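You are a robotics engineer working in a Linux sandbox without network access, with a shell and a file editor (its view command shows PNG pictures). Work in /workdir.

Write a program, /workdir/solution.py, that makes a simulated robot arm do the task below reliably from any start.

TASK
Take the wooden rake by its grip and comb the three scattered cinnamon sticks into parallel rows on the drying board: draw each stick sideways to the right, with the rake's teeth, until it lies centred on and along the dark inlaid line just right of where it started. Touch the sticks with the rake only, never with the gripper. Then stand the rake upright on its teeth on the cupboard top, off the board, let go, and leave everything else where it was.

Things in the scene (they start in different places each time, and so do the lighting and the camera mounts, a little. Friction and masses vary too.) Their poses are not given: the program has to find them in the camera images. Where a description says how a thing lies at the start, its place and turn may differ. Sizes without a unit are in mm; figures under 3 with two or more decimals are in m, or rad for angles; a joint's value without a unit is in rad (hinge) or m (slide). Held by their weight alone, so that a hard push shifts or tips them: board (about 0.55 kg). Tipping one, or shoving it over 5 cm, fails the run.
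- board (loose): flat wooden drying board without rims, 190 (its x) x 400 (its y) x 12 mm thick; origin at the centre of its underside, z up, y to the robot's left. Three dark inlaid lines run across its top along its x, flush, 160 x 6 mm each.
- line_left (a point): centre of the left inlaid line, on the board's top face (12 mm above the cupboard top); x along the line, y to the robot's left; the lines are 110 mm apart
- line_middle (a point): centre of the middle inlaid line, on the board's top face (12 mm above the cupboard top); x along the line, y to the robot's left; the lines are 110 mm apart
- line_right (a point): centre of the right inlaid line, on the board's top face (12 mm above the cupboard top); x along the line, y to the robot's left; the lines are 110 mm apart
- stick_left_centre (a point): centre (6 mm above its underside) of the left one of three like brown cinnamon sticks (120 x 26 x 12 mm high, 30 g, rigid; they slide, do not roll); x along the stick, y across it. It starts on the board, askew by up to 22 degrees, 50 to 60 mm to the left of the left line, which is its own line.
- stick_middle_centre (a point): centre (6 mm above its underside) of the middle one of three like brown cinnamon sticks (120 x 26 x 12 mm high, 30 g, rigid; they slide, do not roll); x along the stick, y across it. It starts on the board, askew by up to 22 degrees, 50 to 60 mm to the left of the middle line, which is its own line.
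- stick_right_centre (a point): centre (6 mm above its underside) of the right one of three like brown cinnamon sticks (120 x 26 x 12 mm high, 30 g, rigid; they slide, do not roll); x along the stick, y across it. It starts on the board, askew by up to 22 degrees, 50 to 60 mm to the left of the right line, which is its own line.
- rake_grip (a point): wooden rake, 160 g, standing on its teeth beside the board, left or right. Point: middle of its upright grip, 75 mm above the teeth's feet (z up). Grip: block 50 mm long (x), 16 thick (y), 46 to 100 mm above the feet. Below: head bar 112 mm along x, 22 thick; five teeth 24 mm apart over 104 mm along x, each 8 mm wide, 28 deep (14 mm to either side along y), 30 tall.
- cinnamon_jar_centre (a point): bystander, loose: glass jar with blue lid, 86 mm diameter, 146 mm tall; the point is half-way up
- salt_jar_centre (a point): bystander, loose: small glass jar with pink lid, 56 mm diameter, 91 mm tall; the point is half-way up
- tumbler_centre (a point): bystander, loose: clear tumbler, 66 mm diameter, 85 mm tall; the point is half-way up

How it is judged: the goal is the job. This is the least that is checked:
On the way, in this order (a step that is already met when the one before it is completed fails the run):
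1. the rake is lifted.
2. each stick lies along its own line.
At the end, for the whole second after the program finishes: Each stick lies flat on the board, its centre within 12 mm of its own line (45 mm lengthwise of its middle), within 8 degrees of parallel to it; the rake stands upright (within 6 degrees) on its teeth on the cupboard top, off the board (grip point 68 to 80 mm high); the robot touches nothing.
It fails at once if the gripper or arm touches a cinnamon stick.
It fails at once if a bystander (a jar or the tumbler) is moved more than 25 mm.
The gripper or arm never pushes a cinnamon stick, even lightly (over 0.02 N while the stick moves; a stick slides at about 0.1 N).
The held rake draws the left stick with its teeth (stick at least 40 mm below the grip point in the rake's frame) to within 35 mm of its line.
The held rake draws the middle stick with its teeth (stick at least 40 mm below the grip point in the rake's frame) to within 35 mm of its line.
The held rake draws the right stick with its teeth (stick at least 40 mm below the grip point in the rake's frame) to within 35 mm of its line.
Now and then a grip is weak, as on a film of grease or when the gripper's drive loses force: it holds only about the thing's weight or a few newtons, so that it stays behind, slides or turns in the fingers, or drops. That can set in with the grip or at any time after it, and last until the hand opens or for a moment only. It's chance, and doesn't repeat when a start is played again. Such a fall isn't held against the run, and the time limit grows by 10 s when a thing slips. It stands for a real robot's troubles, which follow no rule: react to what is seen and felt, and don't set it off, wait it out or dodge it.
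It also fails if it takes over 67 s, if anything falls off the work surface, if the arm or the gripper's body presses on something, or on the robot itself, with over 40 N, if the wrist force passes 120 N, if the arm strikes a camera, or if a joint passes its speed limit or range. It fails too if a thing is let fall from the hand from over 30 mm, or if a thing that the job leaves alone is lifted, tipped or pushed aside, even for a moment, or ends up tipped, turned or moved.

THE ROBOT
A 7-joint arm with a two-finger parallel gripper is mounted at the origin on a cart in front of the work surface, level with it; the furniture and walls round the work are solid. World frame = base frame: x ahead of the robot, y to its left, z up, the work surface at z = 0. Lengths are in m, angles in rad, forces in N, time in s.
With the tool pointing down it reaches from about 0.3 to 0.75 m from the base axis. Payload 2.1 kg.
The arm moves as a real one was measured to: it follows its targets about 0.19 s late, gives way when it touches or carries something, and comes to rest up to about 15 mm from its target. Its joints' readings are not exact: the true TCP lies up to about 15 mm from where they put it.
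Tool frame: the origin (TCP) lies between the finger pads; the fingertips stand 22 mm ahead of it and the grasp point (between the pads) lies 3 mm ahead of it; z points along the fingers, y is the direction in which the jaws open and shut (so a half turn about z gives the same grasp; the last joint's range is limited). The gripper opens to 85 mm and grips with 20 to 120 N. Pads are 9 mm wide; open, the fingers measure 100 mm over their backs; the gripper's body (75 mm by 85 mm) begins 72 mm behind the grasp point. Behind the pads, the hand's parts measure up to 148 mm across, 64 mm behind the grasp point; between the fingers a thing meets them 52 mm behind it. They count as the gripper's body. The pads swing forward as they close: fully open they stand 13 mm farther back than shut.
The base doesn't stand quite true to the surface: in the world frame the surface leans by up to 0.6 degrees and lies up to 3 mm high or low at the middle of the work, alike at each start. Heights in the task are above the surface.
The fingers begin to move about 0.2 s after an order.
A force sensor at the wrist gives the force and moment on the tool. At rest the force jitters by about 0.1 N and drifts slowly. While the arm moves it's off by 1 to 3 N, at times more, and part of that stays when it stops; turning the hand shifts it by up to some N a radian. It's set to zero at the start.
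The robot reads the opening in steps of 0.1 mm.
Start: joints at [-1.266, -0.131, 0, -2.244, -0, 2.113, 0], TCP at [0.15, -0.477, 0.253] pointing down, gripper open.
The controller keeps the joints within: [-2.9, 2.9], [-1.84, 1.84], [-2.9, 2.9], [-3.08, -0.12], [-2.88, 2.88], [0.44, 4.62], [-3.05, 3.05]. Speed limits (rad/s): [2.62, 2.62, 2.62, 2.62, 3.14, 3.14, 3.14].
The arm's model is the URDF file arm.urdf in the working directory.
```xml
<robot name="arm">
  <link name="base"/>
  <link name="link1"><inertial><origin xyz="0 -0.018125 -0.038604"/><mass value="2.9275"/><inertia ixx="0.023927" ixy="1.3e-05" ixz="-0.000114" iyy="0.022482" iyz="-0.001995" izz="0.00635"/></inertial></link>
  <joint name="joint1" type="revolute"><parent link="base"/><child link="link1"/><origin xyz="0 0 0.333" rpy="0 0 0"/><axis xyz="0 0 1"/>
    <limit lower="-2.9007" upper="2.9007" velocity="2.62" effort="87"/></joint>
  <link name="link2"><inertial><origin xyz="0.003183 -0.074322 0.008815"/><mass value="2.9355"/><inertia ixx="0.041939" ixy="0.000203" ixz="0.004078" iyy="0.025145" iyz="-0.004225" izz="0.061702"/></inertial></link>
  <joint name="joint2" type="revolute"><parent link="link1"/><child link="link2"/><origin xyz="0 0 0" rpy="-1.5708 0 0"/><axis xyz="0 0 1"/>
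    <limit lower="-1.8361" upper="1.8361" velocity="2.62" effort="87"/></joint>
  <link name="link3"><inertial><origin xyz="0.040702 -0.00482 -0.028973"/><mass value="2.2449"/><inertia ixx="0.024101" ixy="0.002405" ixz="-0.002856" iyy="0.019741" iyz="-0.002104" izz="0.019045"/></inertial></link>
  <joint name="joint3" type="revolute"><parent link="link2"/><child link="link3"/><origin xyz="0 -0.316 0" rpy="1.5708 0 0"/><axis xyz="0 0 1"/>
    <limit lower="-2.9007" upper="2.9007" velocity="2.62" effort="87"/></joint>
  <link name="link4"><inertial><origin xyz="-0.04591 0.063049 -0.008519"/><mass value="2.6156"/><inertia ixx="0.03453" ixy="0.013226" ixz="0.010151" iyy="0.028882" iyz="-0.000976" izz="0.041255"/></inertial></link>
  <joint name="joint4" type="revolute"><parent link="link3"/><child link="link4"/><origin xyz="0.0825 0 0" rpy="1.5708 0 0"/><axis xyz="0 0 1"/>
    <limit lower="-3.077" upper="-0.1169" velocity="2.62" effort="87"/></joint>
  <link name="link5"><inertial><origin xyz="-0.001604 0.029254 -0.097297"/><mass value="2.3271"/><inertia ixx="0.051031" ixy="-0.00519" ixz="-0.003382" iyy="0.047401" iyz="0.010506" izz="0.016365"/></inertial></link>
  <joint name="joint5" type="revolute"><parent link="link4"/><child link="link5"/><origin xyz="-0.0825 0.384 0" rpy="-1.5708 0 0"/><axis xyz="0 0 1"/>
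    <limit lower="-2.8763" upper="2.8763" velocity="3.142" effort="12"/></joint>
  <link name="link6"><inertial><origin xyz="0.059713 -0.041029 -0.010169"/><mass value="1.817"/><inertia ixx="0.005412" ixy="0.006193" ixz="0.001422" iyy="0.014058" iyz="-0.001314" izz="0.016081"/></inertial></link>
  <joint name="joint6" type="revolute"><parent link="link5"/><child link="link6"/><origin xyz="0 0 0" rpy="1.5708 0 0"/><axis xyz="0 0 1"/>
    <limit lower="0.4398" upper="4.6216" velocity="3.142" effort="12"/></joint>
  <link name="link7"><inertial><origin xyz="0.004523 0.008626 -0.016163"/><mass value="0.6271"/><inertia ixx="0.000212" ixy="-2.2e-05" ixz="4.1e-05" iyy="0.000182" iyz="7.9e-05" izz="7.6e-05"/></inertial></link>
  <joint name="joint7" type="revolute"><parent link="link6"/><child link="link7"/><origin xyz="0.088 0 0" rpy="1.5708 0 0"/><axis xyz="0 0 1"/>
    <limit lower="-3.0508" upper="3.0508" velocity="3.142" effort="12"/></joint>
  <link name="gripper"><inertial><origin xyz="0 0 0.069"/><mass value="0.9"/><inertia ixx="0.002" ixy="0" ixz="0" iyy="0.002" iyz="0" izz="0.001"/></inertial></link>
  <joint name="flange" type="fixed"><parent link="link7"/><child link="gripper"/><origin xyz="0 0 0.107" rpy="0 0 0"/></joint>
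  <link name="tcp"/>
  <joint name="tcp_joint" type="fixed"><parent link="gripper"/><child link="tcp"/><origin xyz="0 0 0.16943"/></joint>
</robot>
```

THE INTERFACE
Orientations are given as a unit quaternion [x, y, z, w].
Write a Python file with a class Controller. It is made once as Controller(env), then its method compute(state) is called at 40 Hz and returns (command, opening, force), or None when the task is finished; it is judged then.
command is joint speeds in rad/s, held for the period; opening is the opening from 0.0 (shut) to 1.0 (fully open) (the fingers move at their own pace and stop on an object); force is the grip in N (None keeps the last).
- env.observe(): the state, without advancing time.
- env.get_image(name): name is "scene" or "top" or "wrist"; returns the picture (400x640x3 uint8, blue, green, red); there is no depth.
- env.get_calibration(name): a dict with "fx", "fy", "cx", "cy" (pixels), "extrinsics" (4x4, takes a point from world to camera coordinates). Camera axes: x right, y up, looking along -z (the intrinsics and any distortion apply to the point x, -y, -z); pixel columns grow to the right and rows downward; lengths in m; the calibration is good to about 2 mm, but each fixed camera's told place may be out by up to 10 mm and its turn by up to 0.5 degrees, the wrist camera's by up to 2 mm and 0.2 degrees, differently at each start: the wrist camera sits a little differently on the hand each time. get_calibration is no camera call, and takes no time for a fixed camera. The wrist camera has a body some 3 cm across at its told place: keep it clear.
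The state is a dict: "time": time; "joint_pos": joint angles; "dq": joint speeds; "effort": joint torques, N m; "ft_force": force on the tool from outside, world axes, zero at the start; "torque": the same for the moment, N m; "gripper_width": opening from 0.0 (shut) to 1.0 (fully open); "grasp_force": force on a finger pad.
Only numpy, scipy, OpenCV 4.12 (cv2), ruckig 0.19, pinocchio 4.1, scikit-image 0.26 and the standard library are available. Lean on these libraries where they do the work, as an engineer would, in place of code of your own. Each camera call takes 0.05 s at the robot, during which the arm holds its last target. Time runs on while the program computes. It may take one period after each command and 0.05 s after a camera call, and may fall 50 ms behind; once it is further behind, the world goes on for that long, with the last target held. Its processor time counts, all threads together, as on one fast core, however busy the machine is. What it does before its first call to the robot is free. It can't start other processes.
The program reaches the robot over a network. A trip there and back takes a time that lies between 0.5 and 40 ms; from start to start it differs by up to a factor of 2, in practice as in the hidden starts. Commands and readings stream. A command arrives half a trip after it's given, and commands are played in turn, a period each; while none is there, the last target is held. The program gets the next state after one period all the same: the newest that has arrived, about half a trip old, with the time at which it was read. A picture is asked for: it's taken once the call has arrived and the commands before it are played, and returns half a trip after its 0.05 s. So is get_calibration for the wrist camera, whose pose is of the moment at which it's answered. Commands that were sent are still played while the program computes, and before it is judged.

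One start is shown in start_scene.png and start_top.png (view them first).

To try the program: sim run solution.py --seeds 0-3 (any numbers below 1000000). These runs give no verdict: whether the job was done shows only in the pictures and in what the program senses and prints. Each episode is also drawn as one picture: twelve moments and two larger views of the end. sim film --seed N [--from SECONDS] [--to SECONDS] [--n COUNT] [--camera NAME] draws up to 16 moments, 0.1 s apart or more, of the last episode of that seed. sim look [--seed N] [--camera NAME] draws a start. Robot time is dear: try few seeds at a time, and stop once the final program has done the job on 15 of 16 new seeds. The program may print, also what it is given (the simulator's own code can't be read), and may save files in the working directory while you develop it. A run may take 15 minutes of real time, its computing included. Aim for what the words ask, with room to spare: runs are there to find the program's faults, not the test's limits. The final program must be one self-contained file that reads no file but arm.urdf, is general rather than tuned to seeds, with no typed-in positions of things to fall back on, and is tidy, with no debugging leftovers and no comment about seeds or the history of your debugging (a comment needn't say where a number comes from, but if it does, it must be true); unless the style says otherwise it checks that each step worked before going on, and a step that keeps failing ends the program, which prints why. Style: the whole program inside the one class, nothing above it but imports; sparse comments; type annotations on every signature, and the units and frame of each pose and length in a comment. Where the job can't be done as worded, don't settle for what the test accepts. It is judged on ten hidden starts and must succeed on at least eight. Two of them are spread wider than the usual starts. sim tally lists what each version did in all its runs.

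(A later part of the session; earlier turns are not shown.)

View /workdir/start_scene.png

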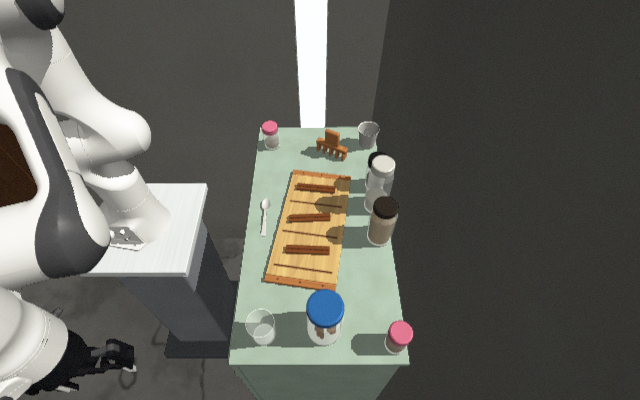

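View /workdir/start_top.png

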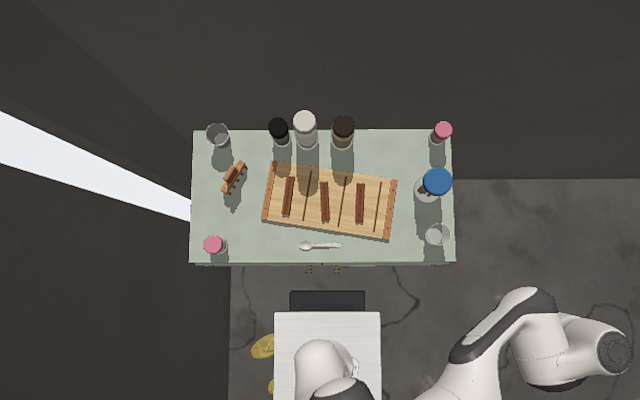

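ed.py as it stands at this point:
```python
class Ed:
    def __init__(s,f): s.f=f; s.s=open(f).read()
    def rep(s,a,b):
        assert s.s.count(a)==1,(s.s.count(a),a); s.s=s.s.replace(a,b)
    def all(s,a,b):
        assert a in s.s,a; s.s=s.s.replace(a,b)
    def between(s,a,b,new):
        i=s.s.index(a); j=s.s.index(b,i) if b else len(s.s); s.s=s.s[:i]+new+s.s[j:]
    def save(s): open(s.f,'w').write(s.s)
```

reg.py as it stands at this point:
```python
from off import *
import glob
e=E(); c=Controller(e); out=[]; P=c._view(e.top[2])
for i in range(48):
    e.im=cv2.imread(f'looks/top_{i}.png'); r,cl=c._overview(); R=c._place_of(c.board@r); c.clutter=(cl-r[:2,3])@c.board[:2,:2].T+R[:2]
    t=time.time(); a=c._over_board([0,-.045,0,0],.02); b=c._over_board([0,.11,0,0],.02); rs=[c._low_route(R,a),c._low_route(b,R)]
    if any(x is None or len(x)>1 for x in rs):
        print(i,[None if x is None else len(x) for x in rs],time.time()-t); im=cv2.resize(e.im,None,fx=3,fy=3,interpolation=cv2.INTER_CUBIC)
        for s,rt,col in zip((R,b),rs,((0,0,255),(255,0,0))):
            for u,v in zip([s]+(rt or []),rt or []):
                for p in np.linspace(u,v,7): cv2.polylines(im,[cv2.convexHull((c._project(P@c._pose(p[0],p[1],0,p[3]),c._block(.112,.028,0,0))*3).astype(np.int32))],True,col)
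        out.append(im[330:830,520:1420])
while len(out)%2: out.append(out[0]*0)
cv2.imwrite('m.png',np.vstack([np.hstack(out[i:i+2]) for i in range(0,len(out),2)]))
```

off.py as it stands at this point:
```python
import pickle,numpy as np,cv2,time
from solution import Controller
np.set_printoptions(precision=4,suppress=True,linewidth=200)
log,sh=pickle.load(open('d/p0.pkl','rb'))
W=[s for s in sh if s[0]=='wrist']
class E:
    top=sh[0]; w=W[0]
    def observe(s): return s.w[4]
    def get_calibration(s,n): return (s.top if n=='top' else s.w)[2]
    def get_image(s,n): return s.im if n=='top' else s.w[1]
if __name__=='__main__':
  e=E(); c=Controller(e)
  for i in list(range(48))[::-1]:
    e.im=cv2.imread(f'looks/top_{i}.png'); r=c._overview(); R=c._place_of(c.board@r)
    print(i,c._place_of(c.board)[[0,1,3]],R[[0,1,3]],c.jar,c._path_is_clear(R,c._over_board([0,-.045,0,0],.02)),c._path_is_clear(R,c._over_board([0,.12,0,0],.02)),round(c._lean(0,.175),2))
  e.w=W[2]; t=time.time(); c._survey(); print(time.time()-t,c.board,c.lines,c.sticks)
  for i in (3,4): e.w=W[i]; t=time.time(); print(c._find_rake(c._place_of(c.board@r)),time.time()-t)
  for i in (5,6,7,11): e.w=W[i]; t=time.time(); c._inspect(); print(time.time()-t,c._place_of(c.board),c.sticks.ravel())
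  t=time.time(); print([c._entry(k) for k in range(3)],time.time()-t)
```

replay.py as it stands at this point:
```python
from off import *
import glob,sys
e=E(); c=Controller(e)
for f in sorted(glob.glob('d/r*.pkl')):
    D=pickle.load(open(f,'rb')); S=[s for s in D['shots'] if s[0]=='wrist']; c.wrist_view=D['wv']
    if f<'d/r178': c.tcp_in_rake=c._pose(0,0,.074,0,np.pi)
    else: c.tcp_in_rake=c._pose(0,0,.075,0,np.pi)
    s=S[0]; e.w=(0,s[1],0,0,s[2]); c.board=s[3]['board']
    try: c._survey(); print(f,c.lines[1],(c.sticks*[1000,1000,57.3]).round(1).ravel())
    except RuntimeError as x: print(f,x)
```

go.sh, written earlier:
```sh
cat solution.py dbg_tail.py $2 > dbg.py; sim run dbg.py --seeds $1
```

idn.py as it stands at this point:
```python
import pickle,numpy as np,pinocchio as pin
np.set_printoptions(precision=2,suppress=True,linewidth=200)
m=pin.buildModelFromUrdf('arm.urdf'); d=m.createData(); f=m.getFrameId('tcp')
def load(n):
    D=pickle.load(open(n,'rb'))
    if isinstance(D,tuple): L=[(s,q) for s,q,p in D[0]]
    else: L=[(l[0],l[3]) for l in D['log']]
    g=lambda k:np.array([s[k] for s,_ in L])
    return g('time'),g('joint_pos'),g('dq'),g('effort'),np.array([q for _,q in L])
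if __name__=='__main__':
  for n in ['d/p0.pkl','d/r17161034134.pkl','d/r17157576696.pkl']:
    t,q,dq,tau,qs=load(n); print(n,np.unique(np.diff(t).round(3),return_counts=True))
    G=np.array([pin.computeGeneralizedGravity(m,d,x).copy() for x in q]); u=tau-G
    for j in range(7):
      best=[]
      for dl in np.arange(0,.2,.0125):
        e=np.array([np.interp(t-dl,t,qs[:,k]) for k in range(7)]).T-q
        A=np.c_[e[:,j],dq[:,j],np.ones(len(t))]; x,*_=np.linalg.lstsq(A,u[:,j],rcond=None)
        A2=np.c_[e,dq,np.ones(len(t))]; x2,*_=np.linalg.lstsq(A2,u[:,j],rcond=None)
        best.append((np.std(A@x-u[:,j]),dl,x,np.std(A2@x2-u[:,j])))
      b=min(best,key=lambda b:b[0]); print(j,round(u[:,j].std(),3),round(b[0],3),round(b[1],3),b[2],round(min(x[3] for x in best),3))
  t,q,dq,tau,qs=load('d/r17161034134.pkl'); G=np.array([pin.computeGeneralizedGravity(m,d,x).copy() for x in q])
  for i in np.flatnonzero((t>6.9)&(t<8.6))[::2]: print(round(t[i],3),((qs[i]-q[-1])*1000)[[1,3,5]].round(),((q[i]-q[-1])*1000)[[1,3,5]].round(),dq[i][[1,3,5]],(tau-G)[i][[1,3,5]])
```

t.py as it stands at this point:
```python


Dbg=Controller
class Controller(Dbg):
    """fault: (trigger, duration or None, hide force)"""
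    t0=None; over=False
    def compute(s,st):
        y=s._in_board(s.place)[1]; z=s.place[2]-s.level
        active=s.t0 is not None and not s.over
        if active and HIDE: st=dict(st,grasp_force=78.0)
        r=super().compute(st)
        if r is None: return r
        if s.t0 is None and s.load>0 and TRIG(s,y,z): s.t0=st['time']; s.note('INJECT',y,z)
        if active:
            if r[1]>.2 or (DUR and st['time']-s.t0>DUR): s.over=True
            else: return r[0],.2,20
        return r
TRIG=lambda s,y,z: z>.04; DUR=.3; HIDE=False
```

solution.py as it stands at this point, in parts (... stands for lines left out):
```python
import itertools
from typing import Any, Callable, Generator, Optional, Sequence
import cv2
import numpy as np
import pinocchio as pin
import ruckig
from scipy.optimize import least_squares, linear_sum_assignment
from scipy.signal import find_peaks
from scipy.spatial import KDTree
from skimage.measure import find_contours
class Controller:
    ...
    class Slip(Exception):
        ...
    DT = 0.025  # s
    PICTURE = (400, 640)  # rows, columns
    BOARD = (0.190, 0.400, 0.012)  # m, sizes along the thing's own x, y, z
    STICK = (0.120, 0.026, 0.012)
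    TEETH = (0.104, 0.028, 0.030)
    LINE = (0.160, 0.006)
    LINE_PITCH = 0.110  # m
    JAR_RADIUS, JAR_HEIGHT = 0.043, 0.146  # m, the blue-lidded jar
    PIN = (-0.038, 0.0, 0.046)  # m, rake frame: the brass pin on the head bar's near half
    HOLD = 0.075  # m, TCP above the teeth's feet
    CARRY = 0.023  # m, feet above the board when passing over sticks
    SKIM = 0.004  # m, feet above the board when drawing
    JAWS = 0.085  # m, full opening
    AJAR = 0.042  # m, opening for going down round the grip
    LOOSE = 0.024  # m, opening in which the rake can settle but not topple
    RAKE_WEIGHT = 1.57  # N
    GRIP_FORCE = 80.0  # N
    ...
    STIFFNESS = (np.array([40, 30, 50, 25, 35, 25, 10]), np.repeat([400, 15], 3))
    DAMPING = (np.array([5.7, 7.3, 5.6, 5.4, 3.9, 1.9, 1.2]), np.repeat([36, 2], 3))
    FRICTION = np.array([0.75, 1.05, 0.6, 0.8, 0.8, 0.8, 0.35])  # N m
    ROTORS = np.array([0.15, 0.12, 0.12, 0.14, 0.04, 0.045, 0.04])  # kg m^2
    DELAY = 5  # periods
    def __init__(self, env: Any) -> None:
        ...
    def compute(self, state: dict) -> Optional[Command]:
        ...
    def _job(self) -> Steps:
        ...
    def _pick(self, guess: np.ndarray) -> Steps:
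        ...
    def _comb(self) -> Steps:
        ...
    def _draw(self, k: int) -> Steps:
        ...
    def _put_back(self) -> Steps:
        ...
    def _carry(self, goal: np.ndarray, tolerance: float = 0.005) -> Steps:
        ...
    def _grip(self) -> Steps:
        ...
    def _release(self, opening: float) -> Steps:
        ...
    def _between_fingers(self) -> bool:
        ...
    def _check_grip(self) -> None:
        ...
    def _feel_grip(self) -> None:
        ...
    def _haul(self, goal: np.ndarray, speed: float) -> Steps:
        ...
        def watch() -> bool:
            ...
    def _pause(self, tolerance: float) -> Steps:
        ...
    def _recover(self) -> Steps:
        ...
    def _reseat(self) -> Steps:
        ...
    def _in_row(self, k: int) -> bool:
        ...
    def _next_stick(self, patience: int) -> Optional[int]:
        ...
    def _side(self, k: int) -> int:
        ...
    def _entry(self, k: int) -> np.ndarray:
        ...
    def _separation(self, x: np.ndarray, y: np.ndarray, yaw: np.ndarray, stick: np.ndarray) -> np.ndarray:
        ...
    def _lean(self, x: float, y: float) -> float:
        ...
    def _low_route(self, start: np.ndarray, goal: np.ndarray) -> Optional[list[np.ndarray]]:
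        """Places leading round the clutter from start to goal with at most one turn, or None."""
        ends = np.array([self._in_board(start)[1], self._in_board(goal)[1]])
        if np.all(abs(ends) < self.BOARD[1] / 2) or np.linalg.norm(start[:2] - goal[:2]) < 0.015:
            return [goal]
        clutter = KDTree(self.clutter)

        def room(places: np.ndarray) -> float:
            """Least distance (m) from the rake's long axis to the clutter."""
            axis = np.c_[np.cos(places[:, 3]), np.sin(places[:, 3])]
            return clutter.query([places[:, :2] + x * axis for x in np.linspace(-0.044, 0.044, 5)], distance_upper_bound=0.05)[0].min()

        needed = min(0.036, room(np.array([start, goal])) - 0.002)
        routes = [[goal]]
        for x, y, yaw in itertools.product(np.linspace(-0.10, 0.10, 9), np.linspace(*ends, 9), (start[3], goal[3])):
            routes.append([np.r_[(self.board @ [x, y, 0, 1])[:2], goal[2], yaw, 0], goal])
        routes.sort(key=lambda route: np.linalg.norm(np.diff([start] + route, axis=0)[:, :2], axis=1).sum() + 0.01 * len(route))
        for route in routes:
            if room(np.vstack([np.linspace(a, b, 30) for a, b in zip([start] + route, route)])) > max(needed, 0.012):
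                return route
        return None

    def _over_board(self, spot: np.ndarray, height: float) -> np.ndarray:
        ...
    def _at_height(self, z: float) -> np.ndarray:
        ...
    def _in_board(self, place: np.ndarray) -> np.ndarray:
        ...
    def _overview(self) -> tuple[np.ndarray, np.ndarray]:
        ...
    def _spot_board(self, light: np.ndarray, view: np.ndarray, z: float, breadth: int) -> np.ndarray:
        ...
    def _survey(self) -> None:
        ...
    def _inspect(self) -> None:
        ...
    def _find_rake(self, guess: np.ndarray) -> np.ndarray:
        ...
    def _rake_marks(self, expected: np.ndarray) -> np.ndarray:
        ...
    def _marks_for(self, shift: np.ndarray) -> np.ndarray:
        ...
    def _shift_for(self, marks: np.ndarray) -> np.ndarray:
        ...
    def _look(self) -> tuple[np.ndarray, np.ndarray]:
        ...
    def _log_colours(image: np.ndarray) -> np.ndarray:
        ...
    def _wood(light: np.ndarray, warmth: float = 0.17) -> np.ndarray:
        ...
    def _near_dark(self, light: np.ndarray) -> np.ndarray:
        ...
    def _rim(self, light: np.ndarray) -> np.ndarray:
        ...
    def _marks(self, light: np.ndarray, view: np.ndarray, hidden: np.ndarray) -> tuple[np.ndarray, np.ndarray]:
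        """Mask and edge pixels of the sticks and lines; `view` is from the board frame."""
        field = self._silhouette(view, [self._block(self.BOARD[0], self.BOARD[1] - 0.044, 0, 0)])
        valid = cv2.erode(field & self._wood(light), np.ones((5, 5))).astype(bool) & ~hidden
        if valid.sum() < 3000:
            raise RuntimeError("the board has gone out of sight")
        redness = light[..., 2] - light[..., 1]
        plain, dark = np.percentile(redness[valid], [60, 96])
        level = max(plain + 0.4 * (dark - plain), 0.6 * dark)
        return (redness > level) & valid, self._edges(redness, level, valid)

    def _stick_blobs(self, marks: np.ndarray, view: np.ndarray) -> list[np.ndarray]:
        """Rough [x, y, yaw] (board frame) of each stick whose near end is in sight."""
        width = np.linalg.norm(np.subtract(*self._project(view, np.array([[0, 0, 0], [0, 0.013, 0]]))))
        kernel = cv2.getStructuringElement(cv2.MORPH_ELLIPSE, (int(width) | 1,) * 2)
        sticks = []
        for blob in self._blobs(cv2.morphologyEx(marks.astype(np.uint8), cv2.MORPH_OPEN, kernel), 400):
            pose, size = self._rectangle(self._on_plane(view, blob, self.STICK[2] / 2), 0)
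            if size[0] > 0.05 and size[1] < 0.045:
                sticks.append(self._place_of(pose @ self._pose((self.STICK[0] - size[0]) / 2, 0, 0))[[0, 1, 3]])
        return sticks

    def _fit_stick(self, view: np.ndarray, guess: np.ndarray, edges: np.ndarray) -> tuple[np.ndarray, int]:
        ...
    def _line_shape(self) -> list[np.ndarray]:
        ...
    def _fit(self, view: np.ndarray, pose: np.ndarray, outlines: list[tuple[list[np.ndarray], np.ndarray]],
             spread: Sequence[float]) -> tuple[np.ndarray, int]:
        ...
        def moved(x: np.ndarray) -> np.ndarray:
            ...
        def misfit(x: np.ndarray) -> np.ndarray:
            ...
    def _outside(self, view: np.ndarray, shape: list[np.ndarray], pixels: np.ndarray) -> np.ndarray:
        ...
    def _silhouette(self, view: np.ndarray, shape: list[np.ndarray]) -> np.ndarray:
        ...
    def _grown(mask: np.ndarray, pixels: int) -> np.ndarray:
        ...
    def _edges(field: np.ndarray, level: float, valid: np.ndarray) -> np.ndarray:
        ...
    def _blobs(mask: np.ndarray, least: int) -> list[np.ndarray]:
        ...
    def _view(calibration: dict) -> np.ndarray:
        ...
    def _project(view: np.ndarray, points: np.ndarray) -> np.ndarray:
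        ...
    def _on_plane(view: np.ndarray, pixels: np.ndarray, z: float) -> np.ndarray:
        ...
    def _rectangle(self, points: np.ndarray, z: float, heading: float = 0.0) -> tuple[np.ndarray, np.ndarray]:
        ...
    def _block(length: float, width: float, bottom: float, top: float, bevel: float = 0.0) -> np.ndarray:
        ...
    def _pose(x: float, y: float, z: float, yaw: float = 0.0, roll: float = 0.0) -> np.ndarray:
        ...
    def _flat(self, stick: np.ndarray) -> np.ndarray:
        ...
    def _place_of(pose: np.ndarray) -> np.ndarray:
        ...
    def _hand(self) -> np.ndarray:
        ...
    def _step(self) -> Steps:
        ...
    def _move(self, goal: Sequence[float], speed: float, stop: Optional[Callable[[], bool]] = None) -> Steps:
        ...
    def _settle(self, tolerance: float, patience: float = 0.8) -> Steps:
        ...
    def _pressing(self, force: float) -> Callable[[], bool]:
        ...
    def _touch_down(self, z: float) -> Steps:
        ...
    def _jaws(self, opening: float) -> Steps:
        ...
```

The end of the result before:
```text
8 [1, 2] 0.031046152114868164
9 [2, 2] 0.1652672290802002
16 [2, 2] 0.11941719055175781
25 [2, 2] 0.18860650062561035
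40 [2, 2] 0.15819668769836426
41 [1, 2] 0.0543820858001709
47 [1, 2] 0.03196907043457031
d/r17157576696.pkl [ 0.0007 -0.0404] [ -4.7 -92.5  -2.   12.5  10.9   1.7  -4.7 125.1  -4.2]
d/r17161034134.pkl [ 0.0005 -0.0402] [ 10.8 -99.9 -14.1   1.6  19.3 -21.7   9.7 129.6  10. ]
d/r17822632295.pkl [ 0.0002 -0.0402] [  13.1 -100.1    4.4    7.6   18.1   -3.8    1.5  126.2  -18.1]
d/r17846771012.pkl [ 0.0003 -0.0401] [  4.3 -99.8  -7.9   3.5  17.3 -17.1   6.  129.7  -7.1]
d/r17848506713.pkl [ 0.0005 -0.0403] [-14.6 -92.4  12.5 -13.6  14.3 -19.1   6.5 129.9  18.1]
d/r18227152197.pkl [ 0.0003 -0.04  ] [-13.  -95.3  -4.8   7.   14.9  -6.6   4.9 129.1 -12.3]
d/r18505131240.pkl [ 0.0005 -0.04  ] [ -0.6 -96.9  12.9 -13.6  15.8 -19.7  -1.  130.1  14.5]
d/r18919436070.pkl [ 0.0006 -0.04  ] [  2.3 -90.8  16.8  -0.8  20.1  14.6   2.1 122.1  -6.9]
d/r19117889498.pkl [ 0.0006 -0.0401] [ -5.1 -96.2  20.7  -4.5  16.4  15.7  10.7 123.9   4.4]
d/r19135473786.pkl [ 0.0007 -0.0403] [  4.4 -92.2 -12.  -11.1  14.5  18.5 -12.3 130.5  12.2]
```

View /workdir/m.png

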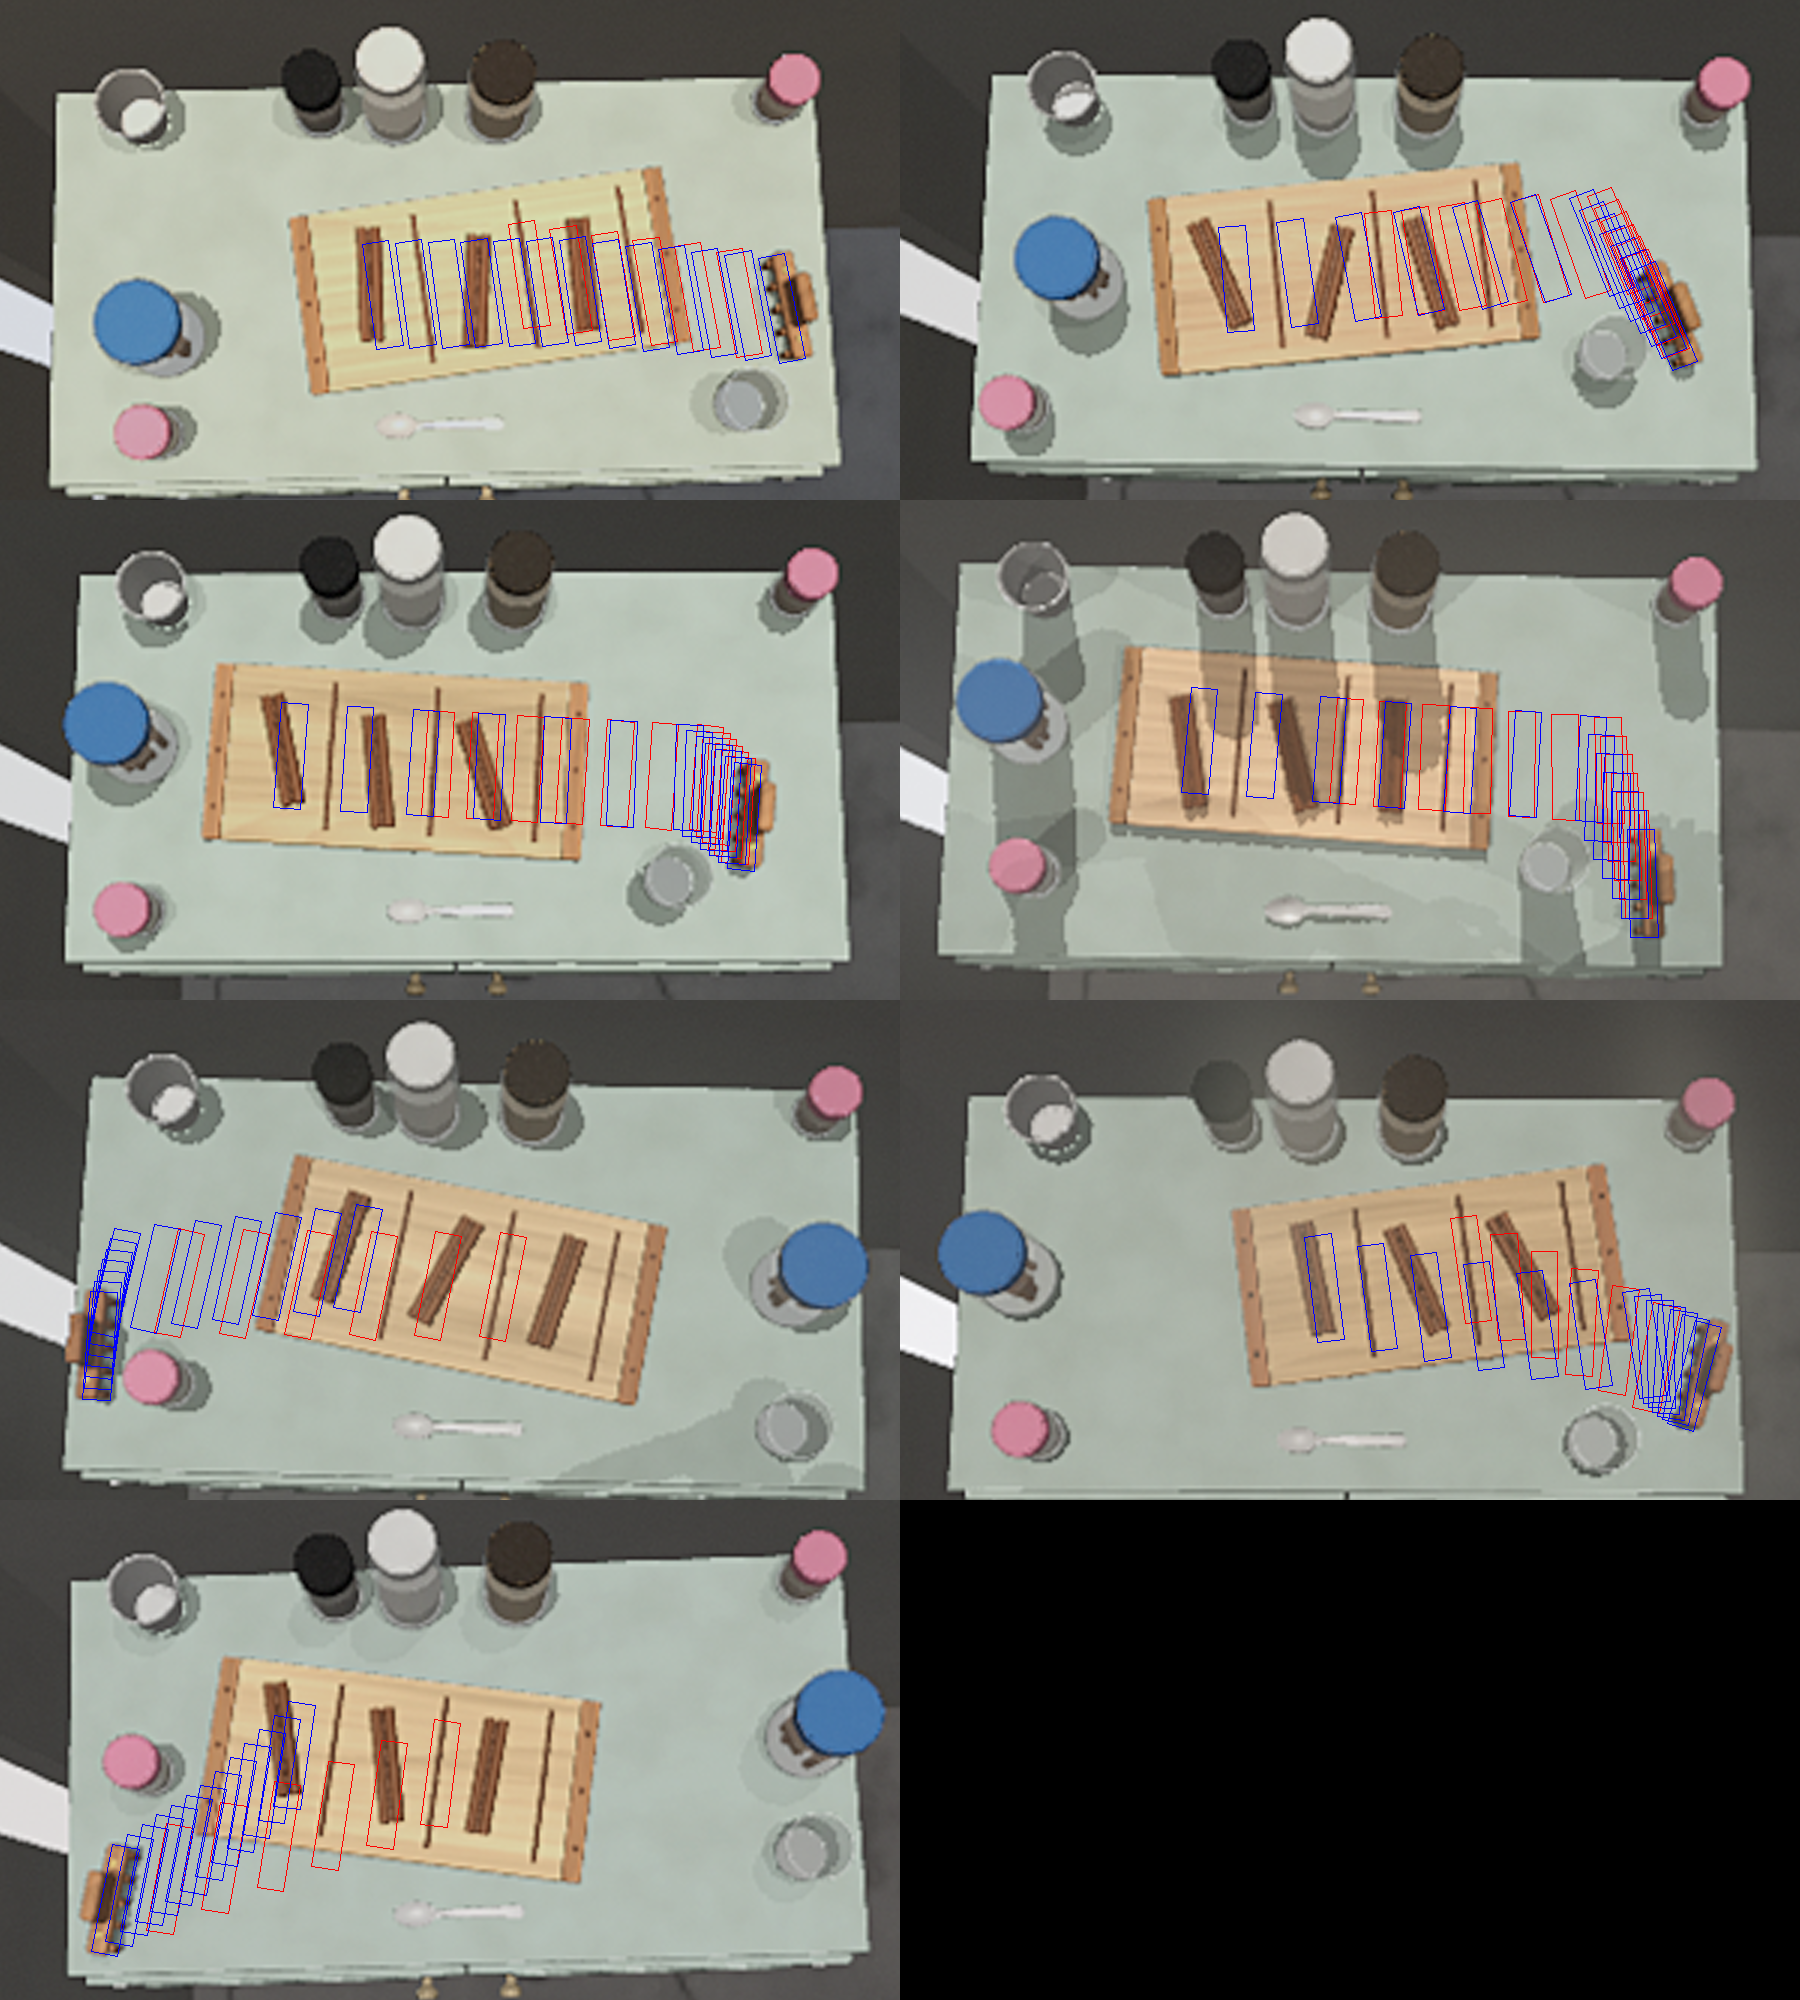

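```bash
cd /workdir; python - <<'E'
from ed import Ed
e=Ed('solution.py')
e.between("        def room(places","        routes = [[goal]]",'''        def room(places: np.ndarray) -> np.ndarray:
            """Distance (m) from the rake's long axis to the clutter, at each place."""
            axis = np.c_[np.cos(places[:, 3]), np.sin(places[:, 3])]
            spine = [places[:, :2] + x * axis for x in np.linspace(-0.044, 0.044, 5)]
            return clutter.query(spine, distance_upper_bound=0.05)[0].min(axis=0)

''')
e.rep('''            if room(np.vstack([np.linspace(a, b, 30) for a, b in zip([start] + route, route)])) > max(needed, 0.012):
                return route
''','''            path = np.vstack([np.linspace(a, b, 30) for a, b in zip([start] + route, route)])
            # Where an end is cramped, the way need only widen from there.
            widening = room(path[[0, -1]]) - 0.002 + 0.1 * np.linalg.norm(path[:, None, :2] - path[[0, -1], :2], axis=2)
            if np.all(room(path) > np.clip(widening.min(axis=1), 0.014, 0.036)):
                return route
''')
e.save()
E
python reg.py; python - <<'E'
from off import *
e=E(); c=Controller(e)
D=pickle.load(open('d/r17157576696.pkl','rb')); S=[s for s in D['shots'] if s[0]=='wrist']; c.wrist_view=D['wv'];c.tcp_in_rake=c._pose(0,0,.074,0,np.pi)
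s=S[0]; e.w=(0,s[1],0,0,s[2]); c.board=s[3]['board']; c._survey()
l,v=c._look(); v=v@c.board; m,ed=c._marks(l,v,np.zeros((400,640),bool))
big=cv2.resize(s[1],None,fx=4,fy=4,interpolation=cv2.INTER_CUBIC)
for k in c.sticks: cv2.polylines(big,[cv2.convexHull((c._project(v@c._flat(k),c.stick_shape[0])*4+1.5).astype(np.int32))],True,(255,0,0))
for q in ed: cv2.circle(big,(q*4+1.5).astype(int),1,(0,255,0))
print(c._stick_blobs(m,v))
cv2.imwrite('m2.png',big[300:1100,500:2000])
E
```

View /workdir/m2.png

```text
0 [2, 1] 0.04327058792114258
8 [1, 2] 0.04241657257080078
9 [2, 2] 0.22150921821594238
16 [2, 2] 0.1537313461303711
25 [2, 2] 0.3171732425689697
40 [None, None] 0.41486668586730957
41 [1, 2] 0.10355877876281738
47 [1, 2] 0.05282473564147949
[array([-0.0044, -0.0927, -0.0364]), array([-0.0039,  0.1251, -0.071 ]), array([0.0175, 0.011 , 0.0301])]
```

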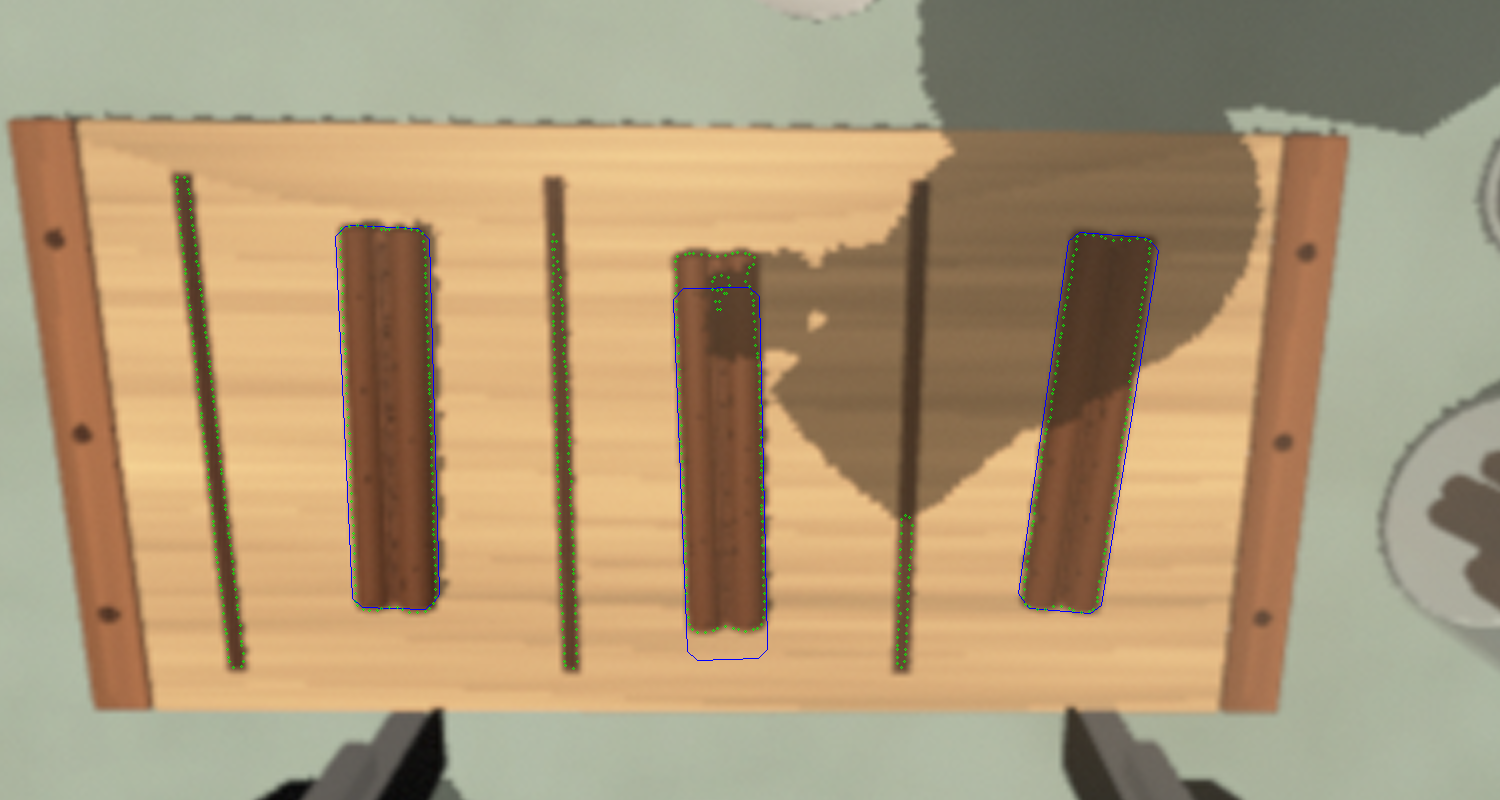

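```bash
cd /workdir; cat > cls.py <<'E'
from off import *
import glob,sys
np.set_printoptions(precision=2)
e=E(); c=Controller(e); worst=[]
for f in sorted(glob.glob('d/r*.pkl')):
    D=pickle.load(open(f,'rb')); S=[s for s in D['shots'] if s[0]=='wrist']; c.wrist_view=D['wv']
    c.tcp_in_rake=c._pose(0,0,.074 if f<'d/r178' else .075,0,np.pi)
    ids=[0]+[i for i in range(2,len(S)-1) if not np.allclose(S[i][3]['board'],S[i+1][3]['board'])]
    for i in ids:
        s=S[i]; e.w=(0,s[1],0,0,s[2])
        if i==0: c.board=s[3]['board']; c._survey()
        else: n=S[i+1][3]; c.board,c.sticks,c.lines=n['board'],n['sticks'],n['lines']
        l,v=c._look(); v=v@c.board; r=l[...,2]-l[...,1]
        hid=c._grown(c._silhouette(c.wrist_view,c.rake_shape),8)&(i>0); hid[240:]|=i>0
        fld=(cv2.erode(c._silhouette(v,[c._block(.19,.35,0,0)])&c._wood(l),np.ones((5,5)))>0)&~hid
        st=sum(c._silhouette(v@c._flat(k),c.stick_shape) for k in c.sticks)>0; ln=c._silhouette(v,c._line_shape())>0
        B=fld&~c._grown(st|ln,5); K=fld&~c._grown(~st,4); L=fld&~c._grown(~ln,1 if i==0 else 2)&~c._grown(st,3)
        print(f[3:8],i,'board',np.percentile(r[B],[50,90,99.8]),'stick',np.percentile(r[K],[1,50]),'line',np.percentile(r[L],[5,50]) if L.any() else 0,'all',np.percentile(r[fld],[60,70,96]))
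E
python cls.py
```

```text
17157 0 board [0.21 0.23 0.33] stick [0.28 0.42] line [0.24 0.32] all [0.22 0.23 0.44]
17157 4 board [0.19 0.23 0.49] stick [0.12 0.4 ] line [0.29 0.35] all [0.22 0.23 0.44]
17157 5 board [0.21 0.23 0.24] stick [0.37 0.43] line [0.28 0.32] all [0.23 0.23 0.45]
17157 6 board [0.17 0.23 0.49] stick [0.13 0.4 ] line [0.28 0.34] all [0.22 0.23 0.5 ]
17157 7 board [0.17 0.23 0.24] stick [0.38 0.46] line [0.28 0.33] all [0.22 0.23 0.5 ]
17157 8 board [0.12 0.42 0.49] stick [0.09 0.41] line [0.37 0.41] all [0.13 0.15 0.5 ]
17157 9 board [0.14 0.22 0.24] stick [0.41 0.49] line [0.31 0.4 ] all [0.17 0.21 0.5 ]
17161 0 board [0.21 0.22 0.22] stick [0.37 0.44] line [0.27 0.34] all [0.22 0.22 0.45]
17161 4 board [0.18 0.21 0.44] stick [0.2  0.43] line [0.33 0.37] all [0.2  0.21 0.45]
17161 5 board [0.18 0.21 0.21] stick [0.39 0.44] line [0.34 0.38] all [0.2  0.21 0.45]
17161 6 board [0.2  0.21 0.46] stick [0.2  0.41] line [0.33 0.35] all [0.21 0.21 0.45]
17161 7 board [0.2  0.21 0.21] stick [0.37 0.43] line [0.33 0.37] all [0.2  0.21 0.44]
17161 8 board [0.2  0.22 0.46] stick [0.2  0.39] line [0.34 0.36] all [0.21 0.21 0.46]
17161 9 board [0.2  0.21 0.22] stick [0.39 0.43] line [0.32 0.35] all [0.21 0.21 0.44]
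17822 0 board [0.12 0.18 0.19] stick [0.4  0.47] line [0.23 0.4 ] all [0.17 0.18 0.49]
17822 12 board [0.11 0.18 0.19] stick [0.43 0.49] line [0.42 0.46] all [0.17 0.18 0.5 ]
17822 16 board [0.1  0.18 0.19] stick [0.42 0.49] line [0.41 0.45] all [0.17 0.18 0.5 ]
17822 20 board [0.15 0.18 0.19] stick [0.42 0.49] line [0.42 0.45] all [0.18 0.18 0.5 ]
17822 24 board [0.14 0.18 0.19] stick [0.43 0.49] line [0.41 0.45] all [0.18 0.18 0.5 ]
17822 28 board [0.11 0.18 0.19] stick [0.41 0.49] line [0.43 0.45] all [0.16 0.18 0.49]
17822 32 board [0.12 0.18 0.19] stick [0.42 0.49] line [0.41 0.45] all [0.17 0.18 0.5 ]
17846 0 board [0.18 0.19 0.2 ] stick [0.37 0.46] line [0.26 0.36] all [0.19 0.19 0.47]
17846 12 board [0.13 0.19 0.19] stick [0.35 0.45] line [0.36 0.39] all [0.19 0.19 0.47]
17846 17 board [0.13 0.19 0.19] stick [0.38 0.45] line [0.37 0.39] all [0.18 0.19 0.47]
17846 21 board [0.13 0.19 0.19] stick [0.34 0.44] line [0.36 0.39] all [0.19 0.19 0.47]
17846 25 board [0.15 0.19 0.2 ] stick [0.37 0.45] line [0.37 0.39] all [0.19 0.19 0.47]
17846 29 board [0.18 0.19 0.2 ] stick [0.35 0.45] line [0.36 0.39] all [0.19 0.19 0.47]
17846 33 board [0.13 0.19 0.2 ] stick [0.37 0.46] line [0.36 0.39] all [0.19 0.19 0.47]
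17848 0 board [0.23 0.24 0.24] stick [0.32 0.37] line [0.26 0.32] all [0.23 0.24 0.38]
17848 12 board [0.21 0.23 0.24] stick [0.32 0.39] line [0.31 0.36] all [0.23 0.23 0.41]
17848 17 board [0.22 0.23 0.24] stick [0.34 0.41] line [0.3  0.37] all [0.23 0.24 0.43]
17848 21 board [0.22 0.23 0.24] stick [0.34 0.38] line [0.3  0.36] all [0.23 0.23 0.4 ]
17848 25 board [0.22 0.23 0.24] stick [0.34 0.39] line [0.29 0.37] all [0.23 0.23 0.4 ]
17848 29 board [0.18 0.23 0.24] stick [0.34 0.42] line [0.31 0.34] all [0.22 0.23 0.44]
17848 33 board [0.21 0.23 0.24] stick [0.33 0.4 ] line [0.29 0.32] all [0.23 0.23 0.41]
17848 36 board [0.21 0.23 0.24] stick [0.34 0.39] line [0.29 0.32] all [0.23 0.23 0.4 ]
18227 0 board [0.2  0.21 0.21] stick [0.46 0.5 ] line [0.32 0.41] all [0.21 0.21 0.51]
18227 25 board [0.19 0.21 0.21] stick [0.45 0.49] line [0.4  0.43] all [0.2  0.21 0.5 ]
18227 35 board [0.19 0.21 0.21] stick [0.45 0.49] line [0.4  0.43] all [0.2  0.21 0.5 ]
18227 41 board [0.18 0.21 0.21] stick [0.41 0.49] line [0.42 0.44] all [0.2  0.21 0.5 ]
18227 47 board [0.19 0.21 0.21] stick [0.47 0.49] line [0.41 0.43] all [0.2  0.21 0.5 ]
18227 52 board [0.19 0.21 0.21] stick [0.46 0.49] line [0.41 0.44] all [0.2  0.21 0.5 ]
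18227 58 board [0.2  0.21 0.21] stick [0.46 0.49] line [0.42 0.44] all [0.2  0.21 0.5 ]
18227 62 board [0.2  0.21 0.21] stick [0.47 0.5 ] line [0.4  0.44] all [0.2  0.21 0.5 ]
18505 0 board [0.19 0.2  0.2 ] stick [0.43 0.49] line [0.25 0.38] all [0.19 0.2  0.5 ]
18505 17 board [0.19 0.19 0.2 ] stick [0.41 0.49] line [0.34 0.43] all [0.19 0.19 0.5 ]
18505 22 board [0.18 0.19 0.2 ] stick [0.42 0.5 ] line [0.33 0.43] all [0.19 0.19 0.51]
18505 33 board [0.18 0.19 0.2 ] stick [0.19 0.47] line [0.4  0.43] all [0.19 0.19 0.5 ]
18505 37 board [0.18 0.19 0.2 ] stick [0.41 0.49] line [0.41 0.43] all [0.19 0.19 0.5 ]
18505 45 board [0.18 0.19 0.2 ] stick [0.42 0.49] line [0.4  0.43] all [0.19 0.19 0.5 ]
18505 52 board [0.1  0.19 0.2 ] stick [0.4  0.49] line [0.4  0.43] all [0.19 0.19 0.51]
18505 57 board [0.18 0.19 0.2 ] stick [0.42 0.49] line [0.39 0.43] all [0.19 0.19 0.5 ]
18919 0 board [0.18 0.19 0.19] stick [0.31 0.37] line [0.24 0.32] all [0.18 0.19 0.38]
18919 27 board [0.17 0.19 0.3 ] stick [0.3 0.4] line [0.32 0.35] all [0.18 0.19 0.42]
18919 34 board [0.18 0.19 0.19] stick [0.32 0.41] line [0.34 0.37] all [0.19 0.19 0.45]
18919 40 board [0.17 0.19 0.19] stick [0.3 0.4] line [0.32 0.35] all [0.18 0.19 0.42]
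18919 45 board [0.16 0.19 0.19] stick [0.31 0.39] line [0.33 0.36] all [0.18 0.19 0.41]
18919 51 board [0.15 0.18 0.19] stick [0.3  0.38] line [0.32 0.34] all [0.18 0.18 0.4 ]
18919 56 board [0.16 0.18 0.19] stick [0.3  0.38] line [0.32 0.34] all [0.18 0.18 0.39]
19117 0 board [0.19 0.2  0.21] stick [0.39 0.45] line [0.27 0.34] all [0.2  0.2  0.46]
19117 16 board [0.11 0.19 0.2 ] stick [0.4  0.43] line [0.33 0.37] all [0.19 0.19 0.44]
19117 21 board [0.12 0.19 0.2 ] stick [0.41 0.44] line [0.33 0.37] all [0.19 0.19 0.46]
19117 28 board [0.14 0.19 0.2 ] stick [0.38 0.44] line [0.33 0.37] all [0.19 0.19 0.46]
19117 33 board [0.13 0.19 0.2 ] stick [0.4  0.44] line [0.32 0.35] all [0.19 0.19 0.46]
19117 39 board [0.16 0.19 0.2 ] stick [0.37 0.44] line [0.35 0.38] all [0.19 0.19 0.46]
19117 43 board [0.15 0.19 0.2 ] stick [0.4  0.44] line [0.31 0.35] all [0.18 0.19 0.46]
19135 0 board [0.18 0.19 0.19] stick [0.3  0.36] line [0.23 0.32] all [0.18 0.19 0.37]
```

```bash
cd /workdir; python - <<'E'
from ed import Ed
e=Ed('solution.py')
e.between("        plain, dark = np.percentile(redness","        return (redness > level)",'''        shades = np.sort(redness[valid])
        levels = np.arange(0, 0.75 * np.percentile(shades, 96), 0.005)
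        common = np.searchsorted(shades, levels + 0.01) - np.searchsorted(shades, levels - 0.01) > 0.04 * len(shades)
        level = levels[common].max(initial=0) + 0.04  # bare board is of one shade, or paler where overexposed
''')
e.between("        for x, y, yaw in itertools.product(np.linspace(-0.10","        routes.sort",'''        for dx, y, yaw in itertools.product(np.linspace(-0.10, 0.10, 9), np.linspace(start[1], goal[1], 8), (start[3], goal[3])):
            routes.append([np.array([self.board[0, 3] + dx, y, goal[2], yaw, 0]), goal])
''')
e.rep("        ends = np.array([self._in_board(start)[1], self._in_board(goal)[1]])\n        if np.all(abs(ends) < self.BOARD[1] / 2) or","        over_board = all(abs(self._in_board(end)[1]) < self.BOARD[1] / 2 for end in (start, goal))\n        if over_board or")
e.rep("        for blob in self._blobs(cv2.morphologyEx(marks.astype(np.uint8), cv2.MORPH_OPEN, kernel), 400):","        marks = cv2.morphologyEx(marks.astype(np.uint8), cv2.MORPH_CLOSE, np.ones((3, 3)))\n        for blob in self._blobs(cv2.morphologyEx(marks, cv2.MORPH_OPEN, kernel), 400):")
e.save()
E
python reg.py; python replay.py
(cat inj.py; echo "TRIG=lambda s,y,z: z>.04; DUR=.3; HIDE=False") > t.py; sh go.sh 42 t.py
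(cat inj.py; echo "TRIG=lambda s,y,z: s.strokes[2]==1 and y<.01; DUR=None; HIDE=True") > t.py; sh go.sh 41 t.py

```

```text
0 [2, 1] 0.04925704002380371
8 [1, 2] 0.04466390609741211
9 [2, 2] 0.22858572006225586
16 [2, 2] 0.15054917335510254
25 [2, 2] 0.4263315200805664
40 [2, 2] 0.37731122970581055
41 [1, 2] 0.08849859237670898
47 [1, 2] 0.04263162612915039
d/r17157576696.pkl [ 0.0009 -0.0403] [ -4.9 -92.5  -2.    2.1  10.6   1.7  -4.9 125.1  -4.1]
d/r17161034134.pkl [ 0.0004 -0.0402] [ 10.9 -99.9 -14.1   1.5  19.4 -21.7   9.7 129.6  10. ]
d/r17822632295.pkl [ 0.     -0.0402] [  13.1 -100.1    4.4    7.5   18.    -3.8    1.4  126.1  -18.1]
d/r17846771012.pkl [ 0.0006 -0.0401] [  4.3 -99.8  -7.9   3.4  17.3 -17.    6.1 129.7  -7.1]
d/r17848506713.pkl [ 0.0006 -0.0403] [-14.7 -92.4  12.5 -13.6  14.3 -19.1   6.4 129.9  18.1]
d/r18227152197.pkl [ 0.0004 -0.0401] [-12.7 -95.4  -4.9   7.   14.9  -6.6   4.8 129.1 -12.4]
d/r18505131240.pkl [ 0.0007 -0.04  ] [ -0.7 -97.   12.9 -13.7  15.8 -19.7  -1.1 130.1  14.5]
d/r18919436070.pkl [ 0.0005 -0.04  ] [  2.1 -90.8  16.8  -0.8  20.1  14.7   2.  122.1  -6.9]
d/r19117889498.pkl [ 0.0005 -0.0401] [ -5.  -96.2  20.7  -4.5  16.4  15.7  10.6 124.    4.4]
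d/r19135473786.pkl [ 0.0008 -0.0403] [  4.4 -92.2 -11.9 -11.   14.5  18.5 -12.3 130.4  12.2]
seed 42: ran (11.4 s)
  peaks (forces smoothed over 0.04 s; joint_speed as a share of its limit): {'wrist_N': 2.68, 'joint_speed': 0.49}
  printed:
    0.0 top [0.5002 0.005  0.012  0.075  0.    ] [ 0.6161 -0.274   0.      0.1322  0.    ] [0.0132 0.333 ]
    2.1 survey [ 0.5069 -0.002   0.0155  0.0767  0.    ] [-0.0104  0.0201  0.9997] [ 0.0008 -0.0403] [  4.4 -92.2 -11.9 -11.   14.5  18.5 -12.3 130.4  12.2]
    3.6 rake [ 0.6201 -0.2802  0.0038  0.1778  0.    ] d [-3.3  0.8  0.4 43.9  0. ]
    4.5 rake [ 0.6204 -0.2787  0.0038  0.1818  0.    ] d [ 0.3  1.6 -0.1  4.   0. ]
    6.2 rows [314.4558 186.0136 336.5   ] [317.1969 180.8057 327.096 ]
    6.2 grip True [ 2.2 -0.   4. ] 78
    7.1 INJECT -0.28530544799990487 0.04173116789603329
    The rake slipped (the grip went weak); gripping it anew.
    Stopped: nothing to stand the rake on
    rows n 3 max [0.4505 0.2558 0.    ]
    d/r19514326201.pkl
seed 42 drawn, picture: /workdir/pics/film_13_42.png
1 run
seed 41: ran (38.85 s, 0.33 s of it while the program computed)
  peaks (forces smoothed over 0.04 s; joint_speed as a share of its limit): {'wrist_N': 11.2, 'joint_speed': 0.4}
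  printed:
    0.0 top [ 0.5167 -0.0683  0.012   0.1306  0.    ] [ 0.4108 -0.3449  0.     -0.2981  0.    ] [0.0532 0.4294]
    2.1 survey [ 0.5325 -0.0853  0.0179  0.1269  0.    ] [-0.0097  0.0199  0.9998] [ 0.0005 -0.0401] [ -5.  -96.2  20.7  -4.5  16.4  15.7  10.6 124.    4.4]
    3.6 rake [ 0.4213 -0.361   0.0048 -0.2956  0.    ] d [-4.4  0.7 -1.2  6.2  0. ]
    4.5 rake [ 0.4217 -0.3596  0.0046 -0.2959  0.    ] d [ 0.5  1.4 -0.2 -0.3  0. ]
    6.2 rows [316.1382 184.6118 332.5   ] [317.2026 180.7966 327.092 ]
    6.2 grip True [1.9 0.  1.5] 78
    11.6 insp [ 0.5307 -0.0794  0.1344] 0.0186 [1 1 1] [-5.7 54.1 20.6 -5.7 55.8 15.6 10.  53.4  4.3] None 0.28
    13.4 touch True -1.3 xy [ 0.4 -0.1] roll 0.0
    16.4 insp [ 0.5299 -0.0804  0.1333] 0.0188 [1 1 1] [-3.3 -0.4 -0.1 -5.5 55.9 15.6  9.9 53.2  4.4] None 0.27
    18.7 insp [ 0.5324 -0.078   0.1348] 0.0182 [1 1 1] [-3.4 -0.5 -0.1 -5.6 56.2 15.6  9.5 53.5  4.4] None 0.23
    20.9 touch True 0.6 xy [-0.2 -0.5] roll 0.0
    23.8 insp [ 0.5316 -0.0787  0.1342] 0.0183 [1 1 1] [-3.3 -0.6  0.  -3.9 -0.5 -0.1 10.  53.5  4.4] None 0.25
    26.4 insp [ 0.5338 -0.0759  0.1346] 0.0194 [1 1 1] [-3.3 -0.6  0.  -4.2 -0.4 -0.1  9.5 53.6  4.5] None 0.24
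    28.1 touch True -0.7 xy [ 0.8 -0.5] roll 0.0
    30.9 insp [ 0.5333 -0.0771  0.1347] 0.0188 [1 1 1] [-3.3 -0.6  0.  -4.1 -0.4  0.   3.6  0.3 -0.1] None 0.28
    30.9 ROUTE [0.5192 0.036  0.0389 0.1346 0.    ] [array([ 0.4583, -0.3031,  0.0389,  0.1346,  0.    ]), array([ 0.4217, -0.3596,  0.0389, -0.2959,  0.    ])] 0.04046653800000044
    32.3 INJECT 0.009366256444955645 0.020617494635813003
    32.7 rows [315.9549 179.1429 313.5   ] [316.1382 184.6118 332.5   ]
    The rake slipped (it moved in the fingers); gripping it anew.
    35.5 rows [316.9184 192.034       nan] [316.1619 180.7961 327.0916]
    Stopped: the rake is not on the cupboard top under the hand
    rows n 41 max [0.7802 7.4222    nan]
    d/r19790920213.pkl
seed 41 drawn, picture: /workdir/pics/film_14_41.png
1 run
```

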